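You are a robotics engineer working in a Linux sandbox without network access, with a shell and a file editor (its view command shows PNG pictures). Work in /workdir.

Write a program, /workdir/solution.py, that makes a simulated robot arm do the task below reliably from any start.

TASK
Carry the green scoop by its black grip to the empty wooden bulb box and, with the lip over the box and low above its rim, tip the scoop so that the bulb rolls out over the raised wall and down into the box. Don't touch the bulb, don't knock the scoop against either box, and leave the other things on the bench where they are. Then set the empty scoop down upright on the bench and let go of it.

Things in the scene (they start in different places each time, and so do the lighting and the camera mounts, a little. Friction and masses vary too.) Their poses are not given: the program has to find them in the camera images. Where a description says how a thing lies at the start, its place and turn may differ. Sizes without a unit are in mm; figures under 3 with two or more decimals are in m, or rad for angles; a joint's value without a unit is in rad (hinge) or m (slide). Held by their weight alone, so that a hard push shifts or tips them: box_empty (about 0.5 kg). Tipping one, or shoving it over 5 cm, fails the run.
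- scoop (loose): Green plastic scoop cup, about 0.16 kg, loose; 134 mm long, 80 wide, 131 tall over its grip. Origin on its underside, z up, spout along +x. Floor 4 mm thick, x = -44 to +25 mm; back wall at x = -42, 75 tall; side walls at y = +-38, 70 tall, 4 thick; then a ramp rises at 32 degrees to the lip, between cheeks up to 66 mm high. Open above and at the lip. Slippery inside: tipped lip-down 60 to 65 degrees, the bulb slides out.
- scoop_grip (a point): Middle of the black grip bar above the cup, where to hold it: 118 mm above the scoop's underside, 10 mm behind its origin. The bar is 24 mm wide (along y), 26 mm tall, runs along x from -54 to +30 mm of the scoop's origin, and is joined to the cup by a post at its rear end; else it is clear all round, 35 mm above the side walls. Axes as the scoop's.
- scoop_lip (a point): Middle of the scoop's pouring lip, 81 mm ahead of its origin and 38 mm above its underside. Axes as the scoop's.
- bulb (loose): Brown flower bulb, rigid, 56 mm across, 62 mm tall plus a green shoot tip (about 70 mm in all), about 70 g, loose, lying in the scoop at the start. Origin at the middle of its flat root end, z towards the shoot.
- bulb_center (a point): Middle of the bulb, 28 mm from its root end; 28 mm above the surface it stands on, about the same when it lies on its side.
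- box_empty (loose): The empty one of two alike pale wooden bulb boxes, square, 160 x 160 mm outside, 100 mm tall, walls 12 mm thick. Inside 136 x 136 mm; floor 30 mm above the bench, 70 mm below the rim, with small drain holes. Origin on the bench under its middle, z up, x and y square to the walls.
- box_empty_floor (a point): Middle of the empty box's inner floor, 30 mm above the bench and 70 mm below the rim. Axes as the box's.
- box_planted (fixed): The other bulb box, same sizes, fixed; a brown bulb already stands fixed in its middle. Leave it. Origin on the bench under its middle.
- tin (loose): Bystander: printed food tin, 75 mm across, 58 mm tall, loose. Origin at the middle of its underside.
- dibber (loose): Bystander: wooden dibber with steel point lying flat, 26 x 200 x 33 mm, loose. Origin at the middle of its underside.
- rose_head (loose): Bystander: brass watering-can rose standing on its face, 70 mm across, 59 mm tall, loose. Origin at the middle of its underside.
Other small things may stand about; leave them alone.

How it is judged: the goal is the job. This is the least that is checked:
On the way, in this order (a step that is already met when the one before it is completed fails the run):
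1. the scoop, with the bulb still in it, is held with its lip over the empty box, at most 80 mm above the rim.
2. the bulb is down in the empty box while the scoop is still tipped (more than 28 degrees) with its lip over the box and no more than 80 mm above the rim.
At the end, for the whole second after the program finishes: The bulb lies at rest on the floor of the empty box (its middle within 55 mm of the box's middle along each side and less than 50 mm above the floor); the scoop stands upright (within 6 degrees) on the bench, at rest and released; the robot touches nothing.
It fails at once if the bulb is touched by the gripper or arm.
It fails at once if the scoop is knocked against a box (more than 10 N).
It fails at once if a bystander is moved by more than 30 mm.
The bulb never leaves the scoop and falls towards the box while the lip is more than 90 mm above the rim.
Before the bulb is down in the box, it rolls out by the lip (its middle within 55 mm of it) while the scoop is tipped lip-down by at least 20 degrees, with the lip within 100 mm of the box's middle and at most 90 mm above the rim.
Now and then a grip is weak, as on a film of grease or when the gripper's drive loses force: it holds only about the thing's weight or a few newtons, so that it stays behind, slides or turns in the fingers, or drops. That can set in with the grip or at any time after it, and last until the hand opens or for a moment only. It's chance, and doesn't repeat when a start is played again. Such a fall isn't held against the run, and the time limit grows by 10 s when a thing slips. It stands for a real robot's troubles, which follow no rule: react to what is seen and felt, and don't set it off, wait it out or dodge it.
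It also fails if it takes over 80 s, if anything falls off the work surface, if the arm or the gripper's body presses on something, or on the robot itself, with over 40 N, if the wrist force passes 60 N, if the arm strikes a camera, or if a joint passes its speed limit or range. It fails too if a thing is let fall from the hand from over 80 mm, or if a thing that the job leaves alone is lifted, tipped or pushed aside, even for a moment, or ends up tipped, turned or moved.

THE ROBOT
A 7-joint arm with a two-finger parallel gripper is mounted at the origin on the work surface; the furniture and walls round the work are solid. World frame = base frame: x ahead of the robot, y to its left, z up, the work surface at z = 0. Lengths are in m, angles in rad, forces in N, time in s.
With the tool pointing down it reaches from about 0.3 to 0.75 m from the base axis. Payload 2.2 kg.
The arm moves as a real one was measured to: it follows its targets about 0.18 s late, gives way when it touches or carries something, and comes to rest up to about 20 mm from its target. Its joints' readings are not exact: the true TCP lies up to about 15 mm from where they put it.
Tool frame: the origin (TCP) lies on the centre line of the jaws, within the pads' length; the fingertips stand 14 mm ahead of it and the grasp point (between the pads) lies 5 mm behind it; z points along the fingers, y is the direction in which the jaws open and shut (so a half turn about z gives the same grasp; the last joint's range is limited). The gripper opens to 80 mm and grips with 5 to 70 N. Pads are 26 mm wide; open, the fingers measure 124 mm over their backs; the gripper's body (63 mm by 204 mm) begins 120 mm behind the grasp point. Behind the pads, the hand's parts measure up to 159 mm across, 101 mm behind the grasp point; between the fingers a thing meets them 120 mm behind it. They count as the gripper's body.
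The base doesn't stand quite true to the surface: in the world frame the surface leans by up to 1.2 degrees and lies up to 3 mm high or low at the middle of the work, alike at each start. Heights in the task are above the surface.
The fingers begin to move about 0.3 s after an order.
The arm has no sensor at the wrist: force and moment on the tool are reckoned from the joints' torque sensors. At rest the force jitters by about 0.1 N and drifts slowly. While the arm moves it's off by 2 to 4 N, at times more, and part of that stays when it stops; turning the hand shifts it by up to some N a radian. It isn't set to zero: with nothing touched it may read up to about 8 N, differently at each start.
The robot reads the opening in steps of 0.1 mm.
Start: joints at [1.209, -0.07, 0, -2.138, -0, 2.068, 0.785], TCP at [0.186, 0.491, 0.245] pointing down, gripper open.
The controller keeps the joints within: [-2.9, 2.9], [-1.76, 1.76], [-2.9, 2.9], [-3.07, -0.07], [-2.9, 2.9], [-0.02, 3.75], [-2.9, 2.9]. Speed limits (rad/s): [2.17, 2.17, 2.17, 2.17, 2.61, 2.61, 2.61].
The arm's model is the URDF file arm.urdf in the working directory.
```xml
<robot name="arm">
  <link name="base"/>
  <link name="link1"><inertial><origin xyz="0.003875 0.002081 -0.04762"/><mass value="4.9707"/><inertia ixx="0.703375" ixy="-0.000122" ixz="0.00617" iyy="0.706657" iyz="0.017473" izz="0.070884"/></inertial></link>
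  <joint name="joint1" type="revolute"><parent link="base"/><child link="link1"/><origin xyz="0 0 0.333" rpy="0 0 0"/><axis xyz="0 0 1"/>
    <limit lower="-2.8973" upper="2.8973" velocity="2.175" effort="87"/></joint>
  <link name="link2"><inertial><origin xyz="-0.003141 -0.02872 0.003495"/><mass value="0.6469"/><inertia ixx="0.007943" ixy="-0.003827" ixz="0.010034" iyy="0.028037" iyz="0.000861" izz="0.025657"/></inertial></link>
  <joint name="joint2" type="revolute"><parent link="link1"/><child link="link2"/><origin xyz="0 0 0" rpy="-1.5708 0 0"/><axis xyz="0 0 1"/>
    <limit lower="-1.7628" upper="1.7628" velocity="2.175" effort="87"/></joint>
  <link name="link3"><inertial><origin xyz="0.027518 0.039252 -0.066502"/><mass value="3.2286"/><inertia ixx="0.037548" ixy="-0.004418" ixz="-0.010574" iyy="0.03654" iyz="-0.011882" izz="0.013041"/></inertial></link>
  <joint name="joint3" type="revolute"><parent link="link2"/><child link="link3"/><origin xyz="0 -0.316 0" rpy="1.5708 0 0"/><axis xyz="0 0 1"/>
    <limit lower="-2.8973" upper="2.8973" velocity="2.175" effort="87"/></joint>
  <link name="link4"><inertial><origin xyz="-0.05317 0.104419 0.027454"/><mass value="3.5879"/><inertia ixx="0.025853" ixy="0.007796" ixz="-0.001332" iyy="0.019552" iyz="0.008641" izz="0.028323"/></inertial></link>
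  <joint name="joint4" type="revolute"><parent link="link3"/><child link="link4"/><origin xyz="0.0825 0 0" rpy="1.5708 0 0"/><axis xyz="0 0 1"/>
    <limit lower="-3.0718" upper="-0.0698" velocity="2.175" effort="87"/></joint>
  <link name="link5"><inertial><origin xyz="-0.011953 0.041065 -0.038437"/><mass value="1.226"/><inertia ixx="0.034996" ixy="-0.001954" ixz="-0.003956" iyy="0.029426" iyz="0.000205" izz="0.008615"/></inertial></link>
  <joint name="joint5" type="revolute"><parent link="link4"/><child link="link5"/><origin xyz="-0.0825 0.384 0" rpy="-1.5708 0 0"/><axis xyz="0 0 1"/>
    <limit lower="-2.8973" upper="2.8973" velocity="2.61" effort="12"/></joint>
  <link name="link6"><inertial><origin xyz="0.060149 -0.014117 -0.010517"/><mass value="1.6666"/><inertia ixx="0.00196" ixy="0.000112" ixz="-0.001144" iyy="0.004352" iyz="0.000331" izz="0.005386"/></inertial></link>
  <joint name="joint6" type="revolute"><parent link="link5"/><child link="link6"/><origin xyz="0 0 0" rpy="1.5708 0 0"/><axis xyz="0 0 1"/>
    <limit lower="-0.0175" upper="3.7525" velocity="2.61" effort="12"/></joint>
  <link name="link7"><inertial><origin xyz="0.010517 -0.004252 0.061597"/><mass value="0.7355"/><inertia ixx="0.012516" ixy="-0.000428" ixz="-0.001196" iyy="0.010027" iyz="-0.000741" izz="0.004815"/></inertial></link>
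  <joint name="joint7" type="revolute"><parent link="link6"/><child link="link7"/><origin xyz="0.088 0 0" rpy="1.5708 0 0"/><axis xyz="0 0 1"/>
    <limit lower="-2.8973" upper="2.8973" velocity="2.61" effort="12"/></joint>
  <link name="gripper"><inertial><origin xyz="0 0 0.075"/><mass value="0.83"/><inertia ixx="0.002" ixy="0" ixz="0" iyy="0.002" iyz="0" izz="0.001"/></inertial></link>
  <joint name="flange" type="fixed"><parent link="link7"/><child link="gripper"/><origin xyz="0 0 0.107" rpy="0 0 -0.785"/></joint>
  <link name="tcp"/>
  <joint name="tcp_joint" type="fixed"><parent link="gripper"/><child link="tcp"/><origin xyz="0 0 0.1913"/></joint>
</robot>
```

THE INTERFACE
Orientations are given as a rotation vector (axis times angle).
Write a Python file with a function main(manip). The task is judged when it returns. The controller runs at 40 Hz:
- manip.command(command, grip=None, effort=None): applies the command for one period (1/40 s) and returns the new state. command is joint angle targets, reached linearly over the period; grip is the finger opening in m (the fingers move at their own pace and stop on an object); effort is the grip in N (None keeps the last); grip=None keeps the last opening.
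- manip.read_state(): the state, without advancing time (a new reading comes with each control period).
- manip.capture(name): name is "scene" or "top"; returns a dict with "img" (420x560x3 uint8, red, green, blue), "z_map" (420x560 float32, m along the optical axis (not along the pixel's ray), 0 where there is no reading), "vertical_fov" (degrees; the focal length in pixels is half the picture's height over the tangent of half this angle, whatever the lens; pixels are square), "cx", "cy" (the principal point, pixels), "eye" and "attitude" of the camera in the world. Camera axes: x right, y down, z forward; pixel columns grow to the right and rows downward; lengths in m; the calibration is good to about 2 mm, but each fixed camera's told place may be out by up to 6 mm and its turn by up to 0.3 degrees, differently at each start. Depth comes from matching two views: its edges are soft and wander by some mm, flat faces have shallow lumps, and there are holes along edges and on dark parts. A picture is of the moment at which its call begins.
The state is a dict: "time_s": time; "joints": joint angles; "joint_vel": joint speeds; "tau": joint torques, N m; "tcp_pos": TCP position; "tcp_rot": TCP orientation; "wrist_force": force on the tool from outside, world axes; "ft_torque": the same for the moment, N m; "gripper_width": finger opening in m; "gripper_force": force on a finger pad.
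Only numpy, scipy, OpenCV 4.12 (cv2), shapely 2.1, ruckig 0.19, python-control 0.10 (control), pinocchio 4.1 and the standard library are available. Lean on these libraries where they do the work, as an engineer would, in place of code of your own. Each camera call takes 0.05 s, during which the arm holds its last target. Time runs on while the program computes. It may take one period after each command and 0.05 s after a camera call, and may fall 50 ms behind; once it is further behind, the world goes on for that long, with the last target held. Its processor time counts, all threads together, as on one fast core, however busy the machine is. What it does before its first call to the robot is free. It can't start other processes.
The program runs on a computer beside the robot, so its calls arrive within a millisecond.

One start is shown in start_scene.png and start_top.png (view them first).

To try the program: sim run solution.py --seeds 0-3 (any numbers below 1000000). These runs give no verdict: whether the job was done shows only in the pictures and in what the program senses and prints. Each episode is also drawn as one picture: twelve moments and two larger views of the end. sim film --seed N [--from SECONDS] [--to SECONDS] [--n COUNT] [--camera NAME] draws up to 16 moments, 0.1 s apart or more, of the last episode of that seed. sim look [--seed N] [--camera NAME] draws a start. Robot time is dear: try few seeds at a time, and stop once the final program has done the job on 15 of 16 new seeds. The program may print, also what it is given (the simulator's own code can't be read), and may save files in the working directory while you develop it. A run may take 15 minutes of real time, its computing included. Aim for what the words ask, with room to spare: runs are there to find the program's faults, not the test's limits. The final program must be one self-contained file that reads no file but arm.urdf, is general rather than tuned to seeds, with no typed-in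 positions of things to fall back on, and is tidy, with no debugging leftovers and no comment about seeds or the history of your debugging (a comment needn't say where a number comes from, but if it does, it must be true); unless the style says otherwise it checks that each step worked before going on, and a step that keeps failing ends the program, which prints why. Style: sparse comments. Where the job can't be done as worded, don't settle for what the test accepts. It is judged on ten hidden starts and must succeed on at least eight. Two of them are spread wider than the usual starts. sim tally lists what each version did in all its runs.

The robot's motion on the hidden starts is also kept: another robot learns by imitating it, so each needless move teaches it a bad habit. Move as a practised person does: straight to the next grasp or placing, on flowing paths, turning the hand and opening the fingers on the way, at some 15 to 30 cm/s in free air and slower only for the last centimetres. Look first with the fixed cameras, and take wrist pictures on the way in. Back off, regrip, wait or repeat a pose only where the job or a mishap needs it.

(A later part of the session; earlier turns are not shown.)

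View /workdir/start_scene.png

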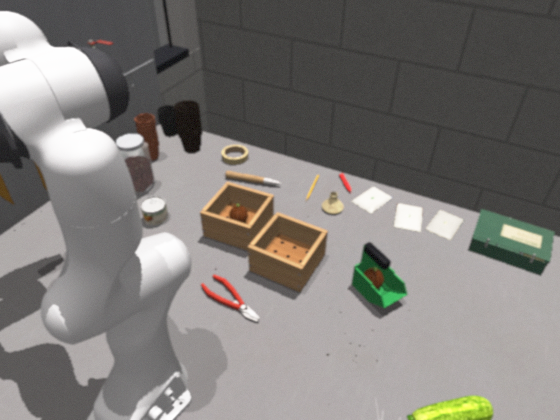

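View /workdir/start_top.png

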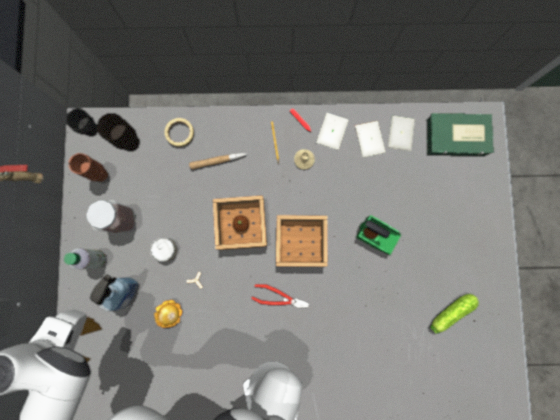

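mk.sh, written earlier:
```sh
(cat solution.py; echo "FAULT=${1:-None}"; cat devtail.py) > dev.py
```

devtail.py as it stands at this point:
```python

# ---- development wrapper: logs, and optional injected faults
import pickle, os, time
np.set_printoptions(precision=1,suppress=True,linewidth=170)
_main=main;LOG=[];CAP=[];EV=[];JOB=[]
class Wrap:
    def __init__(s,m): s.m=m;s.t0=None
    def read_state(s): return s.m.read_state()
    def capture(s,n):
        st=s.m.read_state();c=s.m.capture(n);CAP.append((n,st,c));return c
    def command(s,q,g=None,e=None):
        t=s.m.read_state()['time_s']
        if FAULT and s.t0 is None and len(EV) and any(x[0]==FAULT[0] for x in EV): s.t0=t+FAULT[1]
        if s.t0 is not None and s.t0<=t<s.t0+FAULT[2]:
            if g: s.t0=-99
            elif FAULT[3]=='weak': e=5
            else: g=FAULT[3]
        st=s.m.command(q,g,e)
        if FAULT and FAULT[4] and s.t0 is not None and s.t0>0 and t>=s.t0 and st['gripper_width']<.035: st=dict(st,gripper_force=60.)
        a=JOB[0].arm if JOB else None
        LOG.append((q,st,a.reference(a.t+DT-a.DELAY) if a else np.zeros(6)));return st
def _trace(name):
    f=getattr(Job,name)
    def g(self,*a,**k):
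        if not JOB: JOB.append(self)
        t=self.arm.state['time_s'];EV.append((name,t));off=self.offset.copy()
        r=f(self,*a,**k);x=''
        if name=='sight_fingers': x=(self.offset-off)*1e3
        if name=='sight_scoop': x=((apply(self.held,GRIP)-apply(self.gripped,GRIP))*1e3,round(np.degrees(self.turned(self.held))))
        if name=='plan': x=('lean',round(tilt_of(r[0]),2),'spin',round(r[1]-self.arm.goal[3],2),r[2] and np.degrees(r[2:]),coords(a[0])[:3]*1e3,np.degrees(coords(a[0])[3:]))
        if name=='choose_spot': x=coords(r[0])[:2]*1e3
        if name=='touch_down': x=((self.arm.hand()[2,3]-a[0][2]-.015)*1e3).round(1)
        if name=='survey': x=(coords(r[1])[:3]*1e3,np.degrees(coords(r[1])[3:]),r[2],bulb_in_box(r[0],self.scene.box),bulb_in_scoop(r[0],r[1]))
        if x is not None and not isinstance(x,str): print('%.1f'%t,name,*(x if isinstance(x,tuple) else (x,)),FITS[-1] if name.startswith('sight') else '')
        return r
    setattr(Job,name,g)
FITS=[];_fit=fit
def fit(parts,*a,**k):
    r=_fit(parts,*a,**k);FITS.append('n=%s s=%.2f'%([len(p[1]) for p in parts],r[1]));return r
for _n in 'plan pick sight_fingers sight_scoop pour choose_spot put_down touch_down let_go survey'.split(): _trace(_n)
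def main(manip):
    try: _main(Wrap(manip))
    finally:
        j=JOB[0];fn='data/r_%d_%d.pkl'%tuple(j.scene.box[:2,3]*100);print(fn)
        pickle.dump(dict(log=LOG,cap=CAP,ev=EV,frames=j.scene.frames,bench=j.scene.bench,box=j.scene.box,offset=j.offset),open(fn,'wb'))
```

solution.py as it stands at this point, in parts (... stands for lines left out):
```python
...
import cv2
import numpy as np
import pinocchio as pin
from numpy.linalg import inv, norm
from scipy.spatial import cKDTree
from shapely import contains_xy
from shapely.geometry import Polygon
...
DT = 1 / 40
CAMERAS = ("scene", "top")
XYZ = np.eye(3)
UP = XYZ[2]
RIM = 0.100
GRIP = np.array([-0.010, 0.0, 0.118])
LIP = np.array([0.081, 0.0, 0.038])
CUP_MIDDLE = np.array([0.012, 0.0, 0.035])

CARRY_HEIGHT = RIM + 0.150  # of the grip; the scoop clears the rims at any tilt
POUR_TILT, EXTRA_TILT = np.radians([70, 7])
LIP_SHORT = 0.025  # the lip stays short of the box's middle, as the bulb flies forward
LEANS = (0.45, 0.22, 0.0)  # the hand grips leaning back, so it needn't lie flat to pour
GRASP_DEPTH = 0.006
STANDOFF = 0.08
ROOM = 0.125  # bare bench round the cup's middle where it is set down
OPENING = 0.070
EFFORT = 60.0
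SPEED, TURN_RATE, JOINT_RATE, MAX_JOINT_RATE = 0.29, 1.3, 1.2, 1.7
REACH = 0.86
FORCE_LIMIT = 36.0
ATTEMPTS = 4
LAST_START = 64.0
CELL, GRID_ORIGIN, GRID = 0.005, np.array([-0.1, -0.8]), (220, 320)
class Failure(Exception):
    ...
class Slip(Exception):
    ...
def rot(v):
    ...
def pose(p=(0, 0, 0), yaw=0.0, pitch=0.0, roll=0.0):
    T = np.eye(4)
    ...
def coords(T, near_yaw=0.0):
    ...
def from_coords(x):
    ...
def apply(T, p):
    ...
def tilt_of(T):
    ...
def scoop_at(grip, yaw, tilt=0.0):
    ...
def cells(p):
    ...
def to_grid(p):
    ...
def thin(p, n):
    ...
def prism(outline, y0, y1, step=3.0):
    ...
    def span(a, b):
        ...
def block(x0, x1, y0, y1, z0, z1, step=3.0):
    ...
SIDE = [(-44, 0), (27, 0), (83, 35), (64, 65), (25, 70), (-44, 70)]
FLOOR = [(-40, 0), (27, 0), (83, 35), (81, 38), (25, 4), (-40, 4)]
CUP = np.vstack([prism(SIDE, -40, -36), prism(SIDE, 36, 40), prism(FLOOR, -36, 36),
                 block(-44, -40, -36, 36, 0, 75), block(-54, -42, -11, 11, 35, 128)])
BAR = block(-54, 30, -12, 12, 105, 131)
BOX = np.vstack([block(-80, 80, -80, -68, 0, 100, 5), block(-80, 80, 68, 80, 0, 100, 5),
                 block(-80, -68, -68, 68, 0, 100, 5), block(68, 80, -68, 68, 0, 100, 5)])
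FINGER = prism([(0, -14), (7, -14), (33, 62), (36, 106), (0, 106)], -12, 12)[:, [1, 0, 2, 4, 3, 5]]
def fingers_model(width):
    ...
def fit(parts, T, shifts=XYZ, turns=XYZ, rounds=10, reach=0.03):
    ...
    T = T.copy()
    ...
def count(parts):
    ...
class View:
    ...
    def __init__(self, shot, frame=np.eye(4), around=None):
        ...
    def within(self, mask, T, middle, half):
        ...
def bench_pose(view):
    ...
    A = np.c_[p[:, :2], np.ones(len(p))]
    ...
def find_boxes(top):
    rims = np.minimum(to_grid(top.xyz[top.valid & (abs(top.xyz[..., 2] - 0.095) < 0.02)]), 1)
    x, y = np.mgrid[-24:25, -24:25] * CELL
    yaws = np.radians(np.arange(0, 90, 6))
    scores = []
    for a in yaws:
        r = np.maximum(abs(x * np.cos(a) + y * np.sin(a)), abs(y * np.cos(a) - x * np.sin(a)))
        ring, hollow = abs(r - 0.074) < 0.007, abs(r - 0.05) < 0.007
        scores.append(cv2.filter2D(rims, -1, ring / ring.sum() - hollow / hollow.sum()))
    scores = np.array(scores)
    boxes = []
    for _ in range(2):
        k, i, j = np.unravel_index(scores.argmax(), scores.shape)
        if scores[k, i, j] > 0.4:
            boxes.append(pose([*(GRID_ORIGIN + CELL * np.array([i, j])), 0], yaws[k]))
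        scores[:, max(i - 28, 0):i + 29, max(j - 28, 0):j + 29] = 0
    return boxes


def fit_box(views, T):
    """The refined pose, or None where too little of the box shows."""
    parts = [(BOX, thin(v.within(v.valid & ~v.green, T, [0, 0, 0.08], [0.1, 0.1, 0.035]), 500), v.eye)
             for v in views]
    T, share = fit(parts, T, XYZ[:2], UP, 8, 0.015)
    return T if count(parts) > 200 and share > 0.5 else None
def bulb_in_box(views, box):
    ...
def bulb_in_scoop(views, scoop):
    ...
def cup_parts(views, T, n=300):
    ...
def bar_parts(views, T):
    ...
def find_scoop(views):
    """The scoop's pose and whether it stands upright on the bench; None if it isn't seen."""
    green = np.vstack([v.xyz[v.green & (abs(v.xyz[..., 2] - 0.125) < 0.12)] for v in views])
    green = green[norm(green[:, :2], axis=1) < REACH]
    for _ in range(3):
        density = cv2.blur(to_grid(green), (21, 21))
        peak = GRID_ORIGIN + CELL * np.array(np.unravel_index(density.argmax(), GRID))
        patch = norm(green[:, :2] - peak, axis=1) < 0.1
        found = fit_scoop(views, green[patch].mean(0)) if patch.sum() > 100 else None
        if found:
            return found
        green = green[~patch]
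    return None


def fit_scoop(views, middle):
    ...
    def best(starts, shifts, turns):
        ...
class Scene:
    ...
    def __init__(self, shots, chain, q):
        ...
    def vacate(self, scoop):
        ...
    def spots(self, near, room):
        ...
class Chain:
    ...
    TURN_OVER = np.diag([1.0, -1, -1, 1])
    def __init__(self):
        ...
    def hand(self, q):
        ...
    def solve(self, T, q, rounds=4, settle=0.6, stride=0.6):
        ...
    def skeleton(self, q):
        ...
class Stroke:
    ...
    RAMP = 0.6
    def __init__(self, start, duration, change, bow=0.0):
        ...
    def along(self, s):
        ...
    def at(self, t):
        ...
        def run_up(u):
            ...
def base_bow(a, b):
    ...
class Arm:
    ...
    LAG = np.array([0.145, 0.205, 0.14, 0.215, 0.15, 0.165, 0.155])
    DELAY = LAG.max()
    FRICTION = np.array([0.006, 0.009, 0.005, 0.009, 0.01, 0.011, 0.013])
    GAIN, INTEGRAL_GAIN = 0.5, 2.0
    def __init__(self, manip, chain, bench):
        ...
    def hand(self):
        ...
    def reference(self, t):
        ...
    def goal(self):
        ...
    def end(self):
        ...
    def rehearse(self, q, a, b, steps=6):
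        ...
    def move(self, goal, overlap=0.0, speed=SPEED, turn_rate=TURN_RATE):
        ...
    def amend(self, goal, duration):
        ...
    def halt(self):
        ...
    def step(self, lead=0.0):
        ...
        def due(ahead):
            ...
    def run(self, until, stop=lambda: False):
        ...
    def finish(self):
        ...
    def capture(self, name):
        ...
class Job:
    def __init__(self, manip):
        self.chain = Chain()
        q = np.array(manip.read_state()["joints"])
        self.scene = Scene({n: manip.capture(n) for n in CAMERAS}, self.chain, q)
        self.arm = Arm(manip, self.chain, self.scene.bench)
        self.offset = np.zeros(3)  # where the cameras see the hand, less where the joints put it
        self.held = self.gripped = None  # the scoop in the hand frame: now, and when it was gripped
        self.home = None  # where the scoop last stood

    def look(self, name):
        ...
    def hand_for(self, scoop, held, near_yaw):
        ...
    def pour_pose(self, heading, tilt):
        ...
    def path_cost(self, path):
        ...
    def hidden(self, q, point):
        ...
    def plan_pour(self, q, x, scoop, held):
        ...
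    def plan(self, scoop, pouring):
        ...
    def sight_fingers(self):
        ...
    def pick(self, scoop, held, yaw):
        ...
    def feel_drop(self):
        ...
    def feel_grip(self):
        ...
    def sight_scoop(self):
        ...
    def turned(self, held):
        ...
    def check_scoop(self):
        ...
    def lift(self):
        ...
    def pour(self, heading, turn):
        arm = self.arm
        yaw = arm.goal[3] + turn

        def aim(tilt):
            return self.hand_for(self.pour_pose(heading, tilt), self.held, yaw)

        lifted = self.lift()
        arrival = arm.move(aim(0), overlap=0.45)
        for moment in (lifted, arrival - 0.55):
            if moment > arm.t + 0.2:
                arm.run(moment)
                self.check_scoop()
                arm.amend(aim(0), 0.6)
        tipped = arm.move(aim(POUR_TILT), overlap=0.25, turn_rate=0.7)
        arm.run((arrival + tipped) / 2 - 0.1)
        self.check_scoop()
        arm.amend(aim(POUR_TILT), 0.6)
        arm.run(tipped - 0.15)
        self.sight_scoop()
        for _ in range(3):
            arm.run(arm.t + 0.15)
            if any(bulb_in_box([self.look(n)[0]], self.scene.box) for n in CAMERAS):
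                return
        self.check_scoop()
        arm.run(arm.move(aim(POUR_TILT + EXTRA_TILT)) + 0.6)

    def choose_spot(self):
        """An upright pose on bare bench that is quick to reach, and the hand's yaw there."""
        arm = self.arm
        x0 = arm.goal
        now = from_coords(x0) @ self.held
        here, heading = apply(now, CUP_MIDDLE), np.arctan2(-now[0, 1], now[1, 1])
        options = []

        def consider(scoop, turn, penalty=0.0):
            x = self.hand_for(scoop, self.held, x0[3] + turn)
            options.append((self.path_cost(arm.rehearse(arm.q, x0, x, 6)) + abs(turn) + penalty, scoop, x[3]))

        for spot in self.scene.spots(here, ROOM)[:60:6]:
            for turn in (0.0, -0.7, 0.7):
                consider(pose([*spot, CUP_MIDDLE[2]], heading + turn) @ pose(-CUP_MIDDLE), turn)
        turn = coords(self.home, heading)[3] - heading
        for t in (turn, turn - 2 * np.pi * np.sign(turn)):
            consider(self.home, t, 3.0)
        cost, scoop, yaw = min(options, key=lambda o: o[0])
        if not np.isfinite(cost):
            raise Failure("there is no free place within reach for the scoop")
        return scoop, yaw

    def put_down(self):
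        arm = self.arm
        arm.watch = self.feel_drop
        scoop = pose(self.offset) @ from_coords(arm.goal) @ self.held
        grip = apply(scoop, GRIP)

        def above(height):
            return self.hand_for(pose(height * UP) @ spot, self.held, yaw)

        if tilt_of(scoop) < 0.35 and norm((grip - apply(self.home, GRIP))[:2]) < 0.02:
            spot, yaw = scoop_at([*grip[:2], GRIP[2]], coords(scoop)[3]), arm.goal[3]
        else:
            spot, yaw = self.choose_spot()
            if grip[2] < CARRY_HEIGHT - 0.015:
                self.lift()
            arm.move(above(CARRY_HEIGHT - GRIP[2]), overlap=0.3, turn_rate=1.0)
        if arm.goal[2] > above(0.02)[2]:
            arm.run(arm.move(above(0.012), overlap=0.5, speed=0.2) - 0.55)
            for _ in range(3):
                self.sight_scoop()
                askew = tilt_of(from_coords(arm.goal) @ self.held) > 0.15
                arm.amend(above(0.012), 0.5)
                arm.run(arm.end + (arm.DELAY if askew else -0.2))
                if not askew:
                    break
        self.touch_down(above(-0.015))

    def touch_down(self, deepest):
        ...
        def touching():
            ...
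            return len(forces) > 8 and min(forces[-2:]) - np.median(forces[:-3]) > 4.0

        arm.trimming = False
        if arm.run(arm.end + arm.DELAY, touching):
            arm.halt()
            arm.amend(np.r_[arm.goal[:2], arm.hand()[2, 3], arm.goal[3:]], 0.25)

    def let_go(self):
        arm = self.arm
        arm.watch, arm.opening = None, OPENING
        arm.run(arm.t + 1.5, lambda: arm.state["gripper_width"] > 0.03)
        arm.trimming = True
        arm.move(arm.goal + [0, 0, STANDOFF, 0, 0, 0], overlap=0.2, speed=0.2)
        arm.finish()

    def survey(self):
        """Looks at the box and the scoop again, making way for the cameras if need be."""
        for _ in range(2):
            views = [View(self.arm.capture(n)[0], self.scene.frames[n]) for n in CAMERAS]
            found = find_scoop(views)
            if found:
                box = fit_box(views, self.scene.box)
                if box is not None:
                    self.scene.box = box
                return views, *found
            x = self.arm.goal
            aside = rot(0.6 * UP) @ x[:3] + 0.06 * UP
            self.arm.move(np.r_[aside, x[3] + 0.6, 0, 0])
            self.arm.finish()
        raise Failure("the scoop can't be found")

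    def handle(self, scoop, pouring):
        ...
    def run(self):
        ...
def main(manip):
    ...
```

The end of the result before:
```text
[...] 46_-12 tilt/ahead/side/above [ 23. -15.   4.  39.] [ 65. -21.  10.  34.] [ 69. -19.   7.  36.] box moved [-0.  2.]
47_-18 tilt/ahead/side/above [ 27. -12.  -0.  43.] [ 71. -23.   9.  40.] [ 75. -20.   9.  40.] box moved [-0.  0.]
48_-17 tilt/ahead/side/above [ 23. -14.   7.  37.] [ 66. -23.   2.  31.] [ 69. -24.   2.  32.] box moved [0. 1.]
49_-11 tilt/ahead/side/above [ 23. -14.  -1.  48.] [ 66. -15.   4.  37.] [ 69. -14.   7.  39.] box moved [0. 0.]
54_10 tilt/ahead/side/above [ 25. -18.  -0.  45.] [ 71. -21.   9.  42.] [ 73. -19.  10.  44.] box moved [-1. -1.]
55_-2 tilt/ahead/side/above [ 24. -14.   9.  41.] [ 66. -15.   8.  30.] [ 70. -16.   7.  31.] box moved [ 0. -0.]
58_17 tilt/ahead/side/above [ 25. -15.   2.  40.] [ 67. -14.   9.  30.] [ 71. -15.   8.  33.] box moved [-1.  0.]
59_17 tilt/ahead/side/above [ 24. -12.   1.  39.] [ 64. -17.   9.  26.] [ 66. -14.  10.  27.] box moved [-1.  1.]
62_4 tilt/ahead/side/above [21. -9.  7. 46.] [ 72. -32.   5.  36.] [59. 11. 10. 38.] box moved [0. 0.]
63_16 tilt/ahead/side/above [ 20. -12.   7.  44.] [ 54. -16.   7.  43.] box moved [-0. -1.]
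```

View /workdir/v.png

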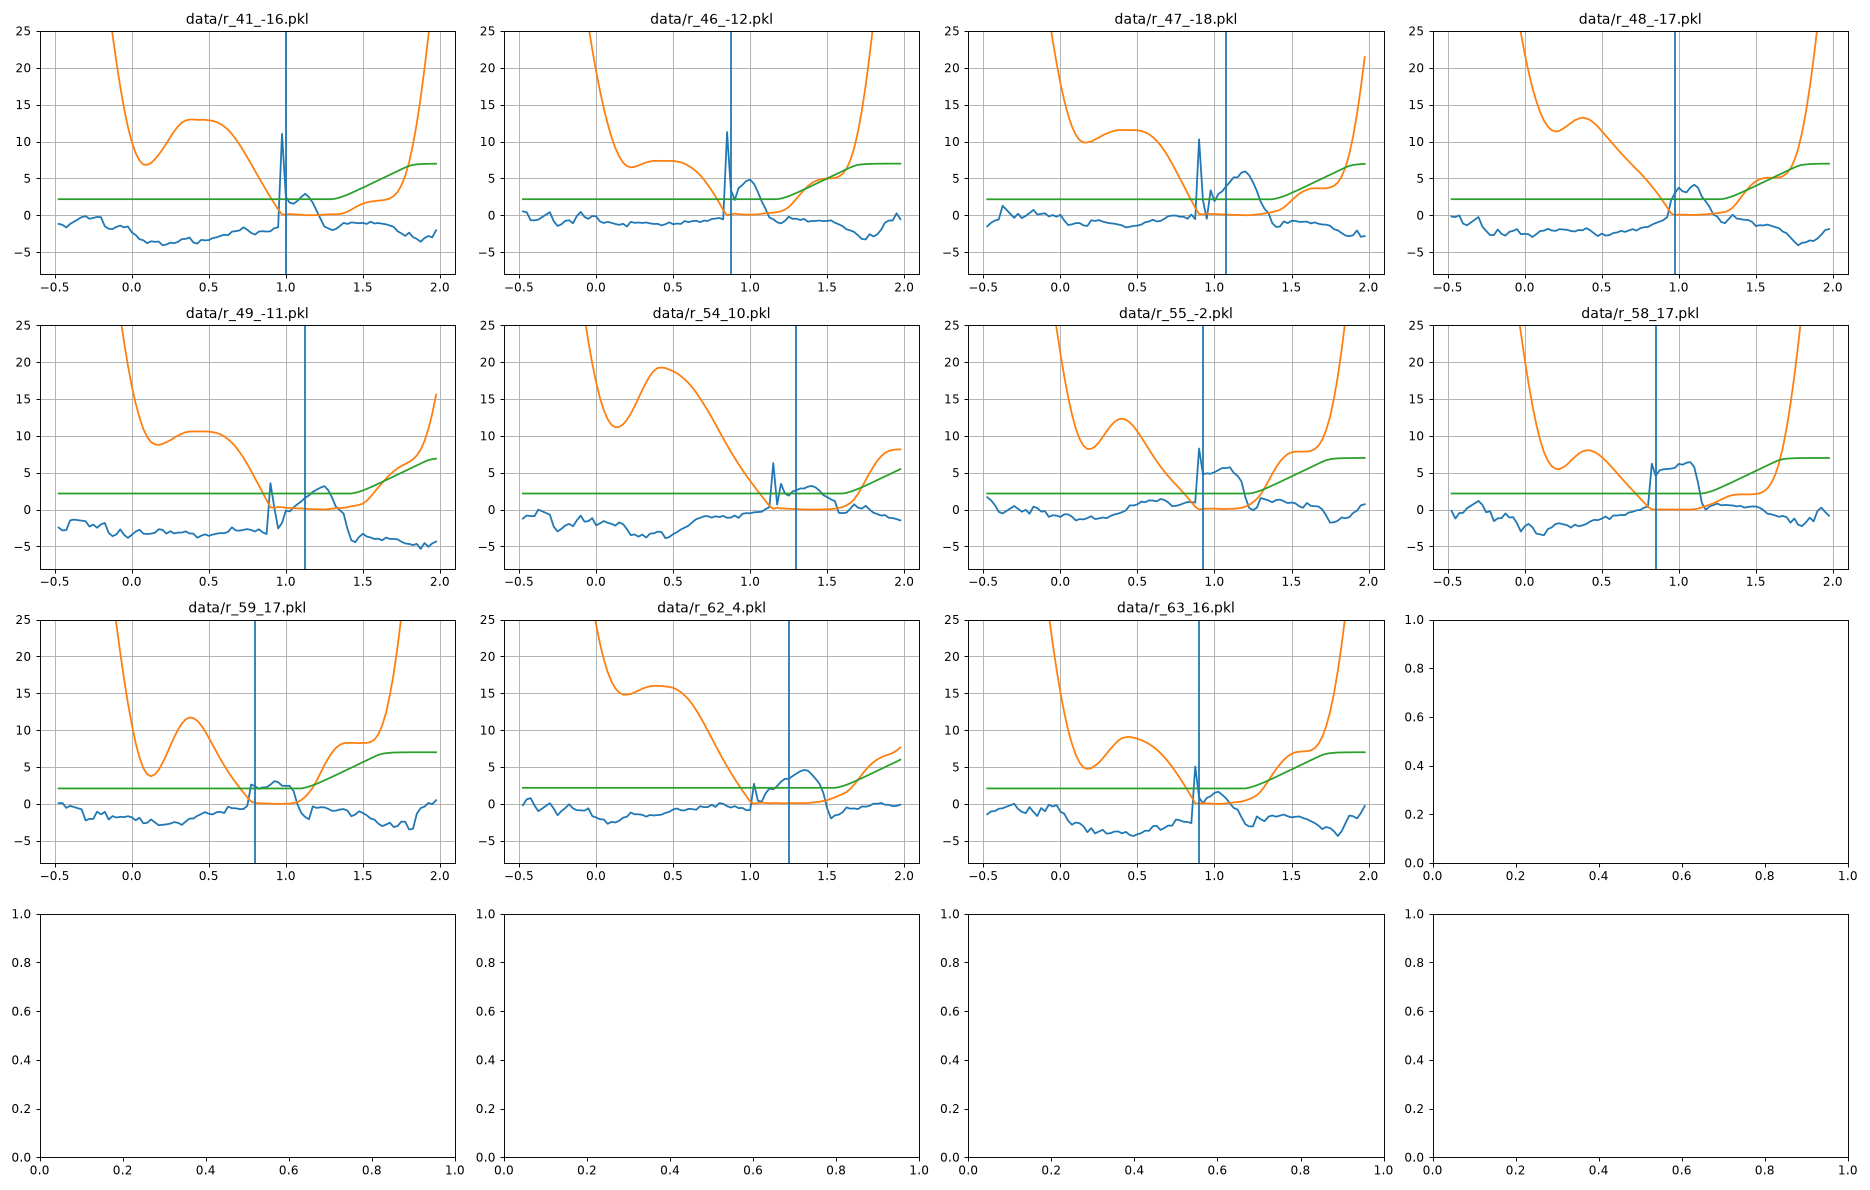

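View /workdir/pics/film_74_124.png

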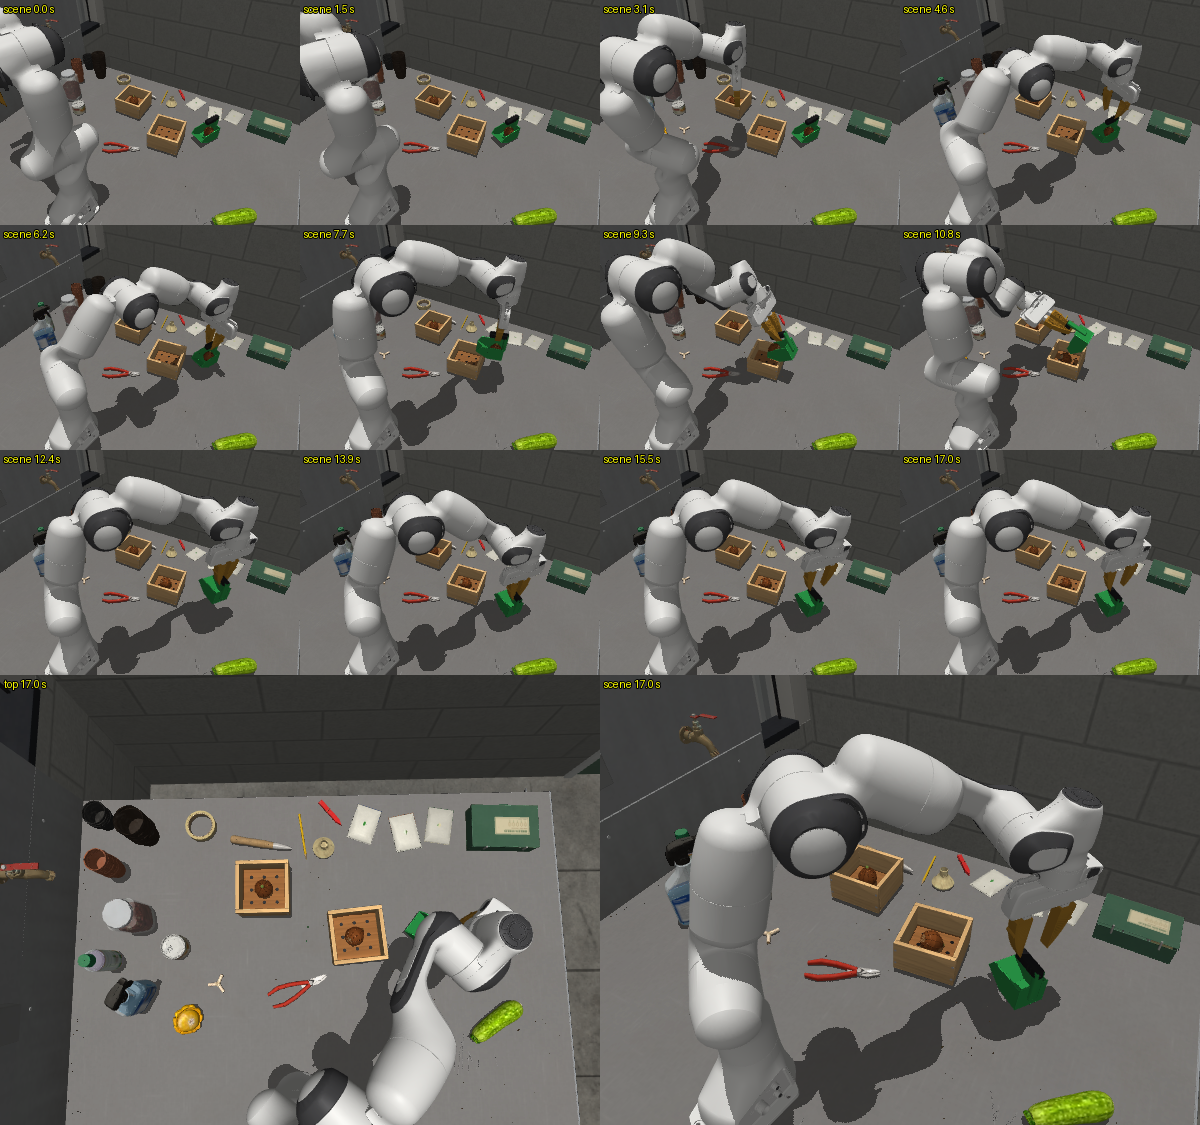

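```bash
cd /workdir; python3 - <<'E'
exec(open('ed.py').read())
rep("LIP_SHORT = 0.025","LIP_SHORT = 0.030")
between("        for _ in range(3):\n            arm.run(arm.t + 0.15)","    def choose_spot",'''        for _ in range(2):
            arm.run(arm.t + 0.2)
            views = []
            for name in CAMERAS:
                view, H = self.look(name)
                views.append(view)
                if bulb_in_box([view], self.scene.box):
                    return
        self.check_scoop()
        if self.tipped_before or bulb_in_scoop(views, H @ self.held):
            arm.run(arm.move(aim(POUR_TILT + EXTRA_TILT)) + 0.6)
        self.tipped_before = True

''')
rep("        self.home = None","        self.tipped_before = False\n        self.home = None")
between("        if arm.goal[2] > above(0.02)[2]:","    def let_go",'''        if arm.goal[2] > above(0.025)[2]:
            arm.run(arm.move(above(SLOW_HEIGHT), overlap=0.5, speed=0.2) - 0.55)
            for _ in range(3):
                self.sight_scoop()
                askew = tilt_of(from_coords(arm.goal) @ self.held) > 0.15
                arm.amend(above(SLOW_HEIGHT), 0.4)
                if not askew:
                    break
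                arm.finish()
        self.touch_down(above(0.0))

    def touch_down(self, expected):
        """Lowers slowly until the bench is felt, but not far past where it is expected."""
        arm = self.arm
        arm.move(expected - [0, 0, SLOW_HEIGHT, 0, 0, 0], overlap=0.35, speed=0.035)
        forces = []

        def touching():
            forces.append(arm.state["wrist_force"][2])
            near = arm.hand()[2, 3] < expected[2] + SLOW_HEIGHT
            arm.trimming = not near
            return len(forces) > 8 and min(forces[-2:]) - np.median(forces[-24:-3]) > (4.0 if near else 8.0)

        if arm.run(arm.end + arm.DELAY, touching):
            arm.halt()
            arm.amend(np.r_[arm.goal[:2], arm.hand()[2, 3], arm.goal[3:]], 0.25)

''')
rep("STANDOFF = 0.08","STANDOFF = 0.08\nSLOW_HEIGHT = 0.016")
save()
s=open('devtail.py').read().replace("-a[0][2]-.015","-a[0][2]");open('devtail.py','w').write(s)
E
rm -f data/r_*; sh mk.sh; sim run dev.py --seeds 101-103 | grep -v sight_scoop; python3 chk.py; sed -n '/^class Job/,$p' solution.py
```

View /workdir/v.png

```text
seed 101: ran (17.38 s, 0.53 s of it while the program computed)
  peaks (forces smoothed over 0.04 s; joint_speed as a share of its limit): {'wrist_N': 9.63, 'joint_speed': 0.46}
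  printed:
    0.3 plan lean 0.22 spin -1.52 [202.4  40. ] [ 496.9 -375.2    0. ] [162.4  -0.    0. ] 
    4.3 sight_fingers [10.3 13.1 -1.5] n=[250, 0] s=0.92
    11.1 choose_spot [ 271.1 -375.4] 
    13.2 touch_down 1.1 
    15.8 survey [ 275.  -380.6    0. ] [-155.5    0.     0. ] True True False 
    done: the bulb is in the box and the scoop stands on the bench
    data/r_40_-16.pkl
seed 102: ran (16.69 s, 0.42 s of it while the program computed)
  peaks (forces smoothed over 0.04 s; joint_speed as a share of its limit): {'wrist_N': 5.34, 'joint_speed': 0.5}
  printed:
    0.3 plan lean 0.0 spin 1.36 [107.4 -40. ] [ 559.2 -360.3    0. ] [147.4  -0.    0. ] 
    4.2 sight_fingers [ 5.9  9.5 -0. ] n=[250, 0] s=0.94
    10.3 choose_spot [ 535.4 -271.1] 
    12.5 touch_down 3.1 
    15.2 survey [ 540.3 -271.8    0. ] [67.8 -0.   0. ] True True False 
    done: the bulb is in the box and the scoop stands on the bench
    data/r_53_-4.pkl
seed 103: ran (17.74 s, 0.49 s of it while the program computed)
  peaks (forces smoothed over 0.04 s; joint_speed as a share of its limit): {'wrist_N': 3.5, 'joint_speed': 0.51}
  printed:
    0.3 plan lean 0.45 spin 0.33 [108.1  20. ] [ 590.8 -304.6    0. ] [88.1 -0.   0. ] 
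    4.4 sight_fingers [-0.9  3.5  1.7] n=[250, 250] s=0.95
    11.1 choose_spot [ 615.5 -251.1] 
    13.6 touch_down 1.6 
    16.2 survey [ 615.1 -250.2    0. ] [67.4 -0.   0. ] True True False 
    done: the bulb is in the box and the scoop stands on the bench
    data/r_59_20.pkl
seed 101 drawn, picture: /workdir/pics/film_77_101.png
seed 102 drawn, picture: /workdir/pics/film_77_102.png
seed 103 drawn, picture: /workdir/pics/film_77_103.png
3 run
40_-16 tilt/ahead/side/above [25. -7.  1. 41.] [ 68. -24. -15.  45.] [ 71. -28.   6.  51.] box moved [-3.  1.]
53_-4 tilt/ahead/side/above [ 25. -17.  11.  39.] [ 67. -28.   2.  30.] [ 70. -27.   4.  35.] box moved [0. 1.]
59_20 tilt/ahead/side/above [ 29. -21.   6.  34.] [ 67. -18.   6.  27.] [ 71. -16.   5.  32.] box moved [0. 1.]
class Job:
    def __init__(self, manip):
        self.chain = Chain()
        q = np.array(manip.read_state()["joints"])
        self.scene = Scene({n: manip.capture(n) for n in CAMERAS}, self.chain, q)
        self.arm = Arm(manip, self.chain, self.scene.bench)
        self.offset = np.zeros(3)  # where the cameras see the hand, less where the joints put it
        self.held = self.gripped = None  # the scoop in the hand frame: now, and when it was gripped
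        self.tipped_before = False
        self.home = None  # where the scoop last stood

    def look(self, name):
        """A view of the hand's surroundings, and the hand's pose in it."""
        shot, H = self.arm.capture(name)
        return View(shot, self.scene.frames[name], H[:3, 3] - 0.04 * UP), pose(self.offset) @ H

    def hand_for(self, scoop, held, near_yaw):
        return coords(pose(-self.offset) @ scoop @ inv(held), near_yaw)

    def pour_pose(self, heading, tilt):
        ahead = np.array([np.cos(heading), np.sin(heading), 0])
        grip = self.scene.box[:3, 3] - ahead * (LIP_SHORT + (rot([0, tilt, 0]) @ (LIP - GRIP))[0])
        return scoop_at([*grip[:2], CARRY_HEIGHT], heading, tilt)

    def path_cost(self, path):
        """Joint travel, plus penalties for coming near joint limits, full stretch or tall things."""
        if path is None:
            return np.inf
        ends = path[[len(path) // 2, -1]]
        points = np.vstack([self.chain.skeleton(q)[12:] for q in ends])
        gap = self.scene.tall.query(apply(inv(self.arm.bench), points), distance_upper_bound=0.2)[0].min()
        margin = np.minimum(path[1:] - self.chain.low, self.chain.high - path[1:]).min()
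        travel = abs(np.diff(path, axis=0)).sum(0) @ [1, 1, 1, 1, 0.7, 0.7, 0.5]
        stretch = max(path[1:, 3].max() + 1.15, 0)
        return travel + 10 * (max(0.22 - margin, 0) + stretch) + 100 * max(0.17 - gap, 0)

    def hidden(self, q, point):
        """Whether the arm at q blocks the scene camera's sight of the point."""
        ray = self.scene.views[0].eye - point
        ray /= norm(ray)
        p = apply(inv(self.arm.bench), self.chain.skeleton(q)) - point
        return bool(((norm(np.cross(p, ray), axis=1) < 0.085) & (p @ ray > 0.1)).any())

    def plan_pour(self, q, x, scoop, held):
        """The cheapest heading to pour in: (cost, heading, turn from the scoop's yaw)."""
        yaw = coords(scoop)[3]
        best = (np.inf, yaw, 0.0)
        for turn in sorted(np.radians(np.arange(-200, 201, 20)), key=abs):
            level, tipped = (self.pour_pose(yaw + turn, t) for t in (0, POUR_TILT + EXTRA_TILT))
            a, b = (self.hand_for(S, held, x[3] + turn) for S in (level, tipped))
            carry = self.arm.rehearse(q, x, a, 3 + int(abs(turn)))
            cost = self.path_cost(carry) + 1.2 * abs(turn)
            if cost < best[0]:
                pour = self.arm.rehearse(carry[-1], a, b, 4)
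                cost += self.path_cost(pour)
                if cost < best[0]:
                    cost += self.hidden(carry[-1], apply(level, CUP_MIDDLE))
                    cost += self.hidden(pour[-1], self.scene.box[:3, 3] + 0.08 * UP)
                    best = min(best, (cost, yaw + turn, turn))
        return best

    def plan(self, scoop, pouring):
        """Chooses how to hold the scoop: (scoop in hand frame, hand's yaw, pour heading, turn)."""
        if abs(scoop[2, 1]) > 0.65 or scoop[2, 2] < -0.5:
            raise Failure("the scoop lies on its side or upside down, where the grip can't be taken")
        pitch = np.arctan2(-scoop[2, 0], scoop[2, 2])
        x0 = self.arm.goal
        rise = np.r_[0, 0, max(CARRY_HEIGHT - apply(scoop, GRIP)[2], 0.05), 0, 0, 0]
        options = []
        for rank, lean in enumerate(LEANS):
            lean = np.clip(pitch, lean, 0.9) if pitch > -0.3 else max(pitch + 0.3, -0.9)
            for flip in (0, np.pi):
                held = inv(pose(GRIP, 0, -lean) @ pose(-GRASP_DEPTH * UP, flip))
                nearest = self.hand_for(scoop, held, x0[3])
                for spin in (0, -2 * np.pi * np.sign(nearest[3] - x0[3])):
                    x = nearest + [0, 0, 0, spin, 0, 0]
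                    reach = self.arm.rehearse(self.arm.q, x0, x + rise, 8)
                    if reach is None:
                        continue
                    cost = self.path_cost(reach) + self.path_cost(self.arm.rehearse(reach[-1], x + rise, x, 2))
                    more, heading, turn = self.plan_pour(reach[-1], x + rise, scoop, held) if pouring else (0, 0, 0)
                    options.append((cost + more + 0.4 * abs(x[3] - x0[3]) + 2 * rank, held, x[3], heading, turn))
        cost, *choice = min(options, key=lambda o: o[0], default=[np.inf])
        if not np.isfinite(cost):
            raise Failure("the scoop or the box is out of the arm's reach")
        return choice

    def sight_fingers(self):
        """Updates the sideways offset between the hand as seen and as reckoned from the joints."""
        model, parts = fingers_model(self.arm.state["gripper_width"]), []
        for name in CAMERAS:
            view, H = self.look(name)
            seen = view.within(view.amber, H, [0, 0, 0.06], [0.04, 0.1, 0.07])
            parts.append((model, apply(inv(H), thin(seen[seen[:, 2] > RIM + 0.02], 250)), apply(inv(H), view.eye)))
        self.arm.step()
        T, share = fit(parts, np.eye(4), XYZ[:2], [], 8, 0.02)
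        if count(parts) > 60 and share > 0.7 and norm(T[:3, 3]) < 0.03:
            self.offset = self.offset + H[:3, :3] @ T[:3, 3]

    def pick(self, scoop, held, yaw):
        arm = self.arm
        arm.opening = OPENING
        grasp = self.hand_for(scoop, held, yaw)
        hover = grasp.copy()
        hover[2] = max(grasp[2], GRIP[2]) + STANDOFF
        if self.scene.tall.query(arm.goal[:3])[0] < 0.25:
            arm.move(arm.goal + [0, 0, 0.045, 0, 0, 0], speed=0.15)
        arrival = arm.move(hover, overlap=0.5)
        arm.move(grasp, overlap=0.45, speed=0.12)
        arm.run(arrival - 0.15)
        self.sight_fingers()
        arm.amend(self.hand_for(scoop, held, yaw), 0.5)
        arm.run(arm.end - 0.35)
        arm.opening = 0.0
        arm.run(arm.t + 1.6, lambda: arm.state["gripper_force"] > 0.8 * EFFORT)
        arm.run(arm.t + 0.05)
        self.held = self.gripped = inv(pose(self.offset) @ arm.hand()) @ scoop
        arm.watch = self.feel_grip
        self.feel_grip()

    def feel_drop(self):
        if self.arm.state["gripper_width"] < 0.008:
            raise Slip("the hand is empty")

    def feel_grip(self):
        self.feel_drop()
        if not 0.016 < self.arm.state["gripper_width"] < 0.032:
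            raise Slip("the grip is not square between the fingers")
        if self.arm.state["gripper_force"] < 0.4 * EFFORT:
            raise Slip("the fingers have lost their force")

    def sight_scoop(self):
        """Updates the scoop's pose in the hand, which can slide and turn about the jaws' axis."""
        parts = []
        for name in CAMERAS:
            view, H = self.look(name)
            (model, seen, eye), = cup_parts([view], H @ self.held, 220)
            parts.append((model, apply(inv(H), seen), apply(inv(H), eye)))
            if count(parts) > 160:
                break
        if count(parts) < 50:
            return
        self.arm.step()
        T, share = fit(parts, self.held, XYZ, [], 6)
        if share < 0.9:
            swings = (0,) if share > 0.75 else (0, -1.0, -0.5, 0.5, 1.0)
            swung = max((fit(parts, pose(pitch=a) @ self.held, XYZ, XYZ[1], 8) for a in swings), key=lambda r: r[1])
            if swung[1] > share + 0.06:
                T, share = swung
        if share > 0.7:
            self.held = T

    def turned(self, held):
        return norm(pin.log3(held[:3, :3] @ self.gripped[:3, :3].T))

    def check_scoop(self):
        self.sight_scoop()
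        slide = apply(self.held, GRIP) - apply(self.gripped, GRIP)
        if self.turned(self.held) > 0.22 or slide[2] < -0.018 or norm(slide) > 0.03:
            raise Slip("the scoop has moved in the fingers")

    def lift(self):
        arm = self.arm
        grip_z = apply(pose(self.offset) @ from_coords(arm.goal) @ self.held, GRIP)[2]
        rise = CARRY_HEIGHT - grip_z
        if grip_z > GRIP[2] + 0.02:
            rise = max(rise, 0.05)
        return arm.move(arm.goal + [0, 0, rise, 0, 0, 0], speed=0.25)

    def pour(self, heading, turn):
        arm = self.arm
        yaw = arm.goal[3] + turn

        def aim(tilt):
            return self.hand_for(self.pour_pose(heading, tilt), self.held, yaw)

        lifted = self.lift()
        arrival = arm.move(aim(0), overlap=0.45)
        for moment in (lifted, arrival - 0.55):
            if moment > arm.t + 0.2:
                arm.run(moment)
                self.check_scoop()
                arm.amend(aim(0), 0.6)
        tipped = arm.move(aim(POUR_TILT), overlap=0.25, turn_rate=0.7)
        arm.run((arrival + tipped) / 2 - 0.1)
        self.check_scoop()
        arm.amend(aim(POUR_TILT), 0.6)
        arm.run(tipped - 0.15)
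        self.sight_scoop()
        for _ in range(2):
            arm.run(arm.t + 0.2)
            views = []
            for name in CAMERAS:
                view, H = self.look(name)
                views.append(view)
                if bulb_in_box([view], self.scene.box):
                    return
        self.check_scoop()
        if self.tipped_before or bulb_in_scoop(views, H @ self.held):
            arm.run(arm.move(aim(POUR_TILT + EXTRA_TILT)) + 0.6)
        self.tipped_before = True

    def choose_spot(self):
        """An upright pose on bare bench that is quick to reach, and the hand's yaw there."""
        arm = self.arm
        x0 = arm.goal
        now = from_coords(x0) @ self.held
        here, heading = apply(now, CUP_MIDDLE), np.arctan2(-now[0, 1], now[1, 1])
        options = []

        def consider(scoop, turn, penalty=0.0):
            x = self.hand_for(scoop, self.held, x0[3] + turn)
            options.append((self.path_cost(arm.rehearse(arm.q, x0, x, 6)) + abs(turn) + penalty, scoop, x[3]))

        for spot in self.scene.spots(here, ROOM)[:60:6]:
            for turn in (0.0, -0.7, 0.7):
                consider(pose([*spot, CUP_MIDDLE[2]], heading + turn) @ pose(-CUP_MIDDLE), turn)
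        turn = coords(self.home, heading)[3] - heading
        for t in (turn, turn - 2 * np.pi * np.sign(turn)):
            consider(self.home, t, 3.0)
        cost, scoop, yaw = min(options, key=lambda o: o[0])
        if not np.isfinite(cost):
            raise Failure("there is no free place within reach for the scoop")
        return scoop, yaw

    def put_down(self):
        arm = self.arm
        arm.watch = self.feel_drop
        scoop = pose(self.offset) @ from_coords(arm.goal) @ self.held
        grip = apply(scoop, GRIP)

        def above(height):
            return self.hand_for(pose(height * UP) @ spot, self.held, yaw)

        if tilt_of(scoop) < 0.35 and norm((grip - apply(self.home, GRIP))[:2]) < 0.02:
            spot, yaw = scoop_at([*grip[:2], GRIP[2]], coords(scoop)[3]), arm.goal[3]
        else:
            spot, yaw = self.choose_spot()
            if grip[2] < CARRY_HEIGHT - 0.015:
                self.lift()
            arm.move(above(CARRY_HEIGHT - GRIP[2]), overlap=0.3, turn_rate=1.0)
        if arm.goal[2] > above(0.025)[2]:
            arm.run(arm.move(above(SLOW_HEIGHT), overlap=0.5, speed=0.2) - 0.55)
            for _ in range(3):
                self.sight_scoop()
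                askew = tilt_of(from_coords(arm.goal) @ self.held) > 0.15
                arm.amend(above(SLOW_HEIGHT), 0.4)
                if not askew:
                    break
                arm.finish()
        self.touch_down(above(0.0))

    def touch_down(self, expected):
        """Lowers slowly until the bench is felt, but not far past where it is expected."""
        arm = self.arm
        arm.move(expected - [0, 0, SLOW_HEIGHT, 0, 0, 0], overlap=0.35, speed=0.035)
        forces = []

        def touching():
            forces.append(arm.state["wrist_force"][2])
            near = arm.hand()[2, 3] < expected[2] + SLOW_HEIGHT
            arm.trimming = not near
            return len(forces) > 8 and min(forces[-2:]) - np.median(forces[-24:-3]) > (4.0 if near else 8.0)

        if arm.run(arm.end + arm.DELAY, touching):
            arm.halt()
            arm.amend(np.r_[arm.goal[:2], arm.hand()[2, 3], arm.goal[3:]], 0.25)

    def let_go(self):
        arm = self.arm
        arm.watch, arm.opening = None, OPENING
        arm.run(arm.t + 1.5, lambda: arm.state["gripper_width"] > 0.03)
        arm.trimming = True
        arm.move(arm.goal + [0, 0, STANDOFF, 0, 0, 0], overlap=0.2, speed=0.2)
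        arm.finish()

    def survey(self):
        """Looks at the box and the scoop again, making way for the cameras if need be."""
        for _ in range(2):
            views = [View(self.arm.capture(n)[0], self.scene.frames[n]) for n in CAMERAS]
            found = find_scoop(views)
            if found:
                box = fit_box(views, self.scene.box)
                if box is not None:
                    self.scene.box = box
                return views, *found
            x = self.arm.goal
            aside = rot(0.6 * UP) @ x[:3] + 0.06 * UP
            self.arm.move(np.r_[aside, x[3] + 0.6, 0, 0])
            self.arm.finish()
        raise Failure("the scoop can't be found")

    def handle(self, scoop, pouring):
        """Takes the scoop, pours if asked to, and sets it down. After a slip it only sets it down."""
        arm = self.arm
        held, yaw, heading, turn = self.plan(scoop, pouring)
        try:
            try:
                self.pick(scoop, held, yaw)
                if pouring:
                    self.pour(heading, turn)
                else:
                    arm.run(self.lift() - 0.3)
            except Slip as slip:
                print(f"slip at {arm.state['time_s']:.1f} s: {slip}")
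                arm.watch = self.feel_drop
                arm.halt()
                self.sight_scoop()
            self.put_down()
        except Slip:
            arm.halt()
        self.let_go()

    def run(self):
        found = find_scoop(self.scene.views)
        if not found:
            raise Failure("the scoop can't be found")
        scoop = self.home = found[0]
        self.scene.vacate(scoop)
        loaded = True
        for _ in range(ATTEMPTS):
            self.handle(scoop, loaded)
            views, scoop, standing = self.survey()
            poured = bulb_in_box(views, self.scene.box)
            loaded = not poured and bulb_in_scoop(views, scoop)
            if standing:
                if poured:
                    return
                if not loaded:
                    raise Failure("the bulb is seen neither in the box nor in the scoop")
                self.home = scoop
            if self.arm.state["time_s"] > LAST_START:
                raise Failure("no time is left for another try")
        raise Failure(f"the job is not done after {ATTEMPTS} tries")


def main(manip):
    try:
        Job(manip).run()
        print("done: the bulb is in the box and the scoop stands on the bench")
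    except Failure as failure:
        print(f"stopped: {failure}")
```

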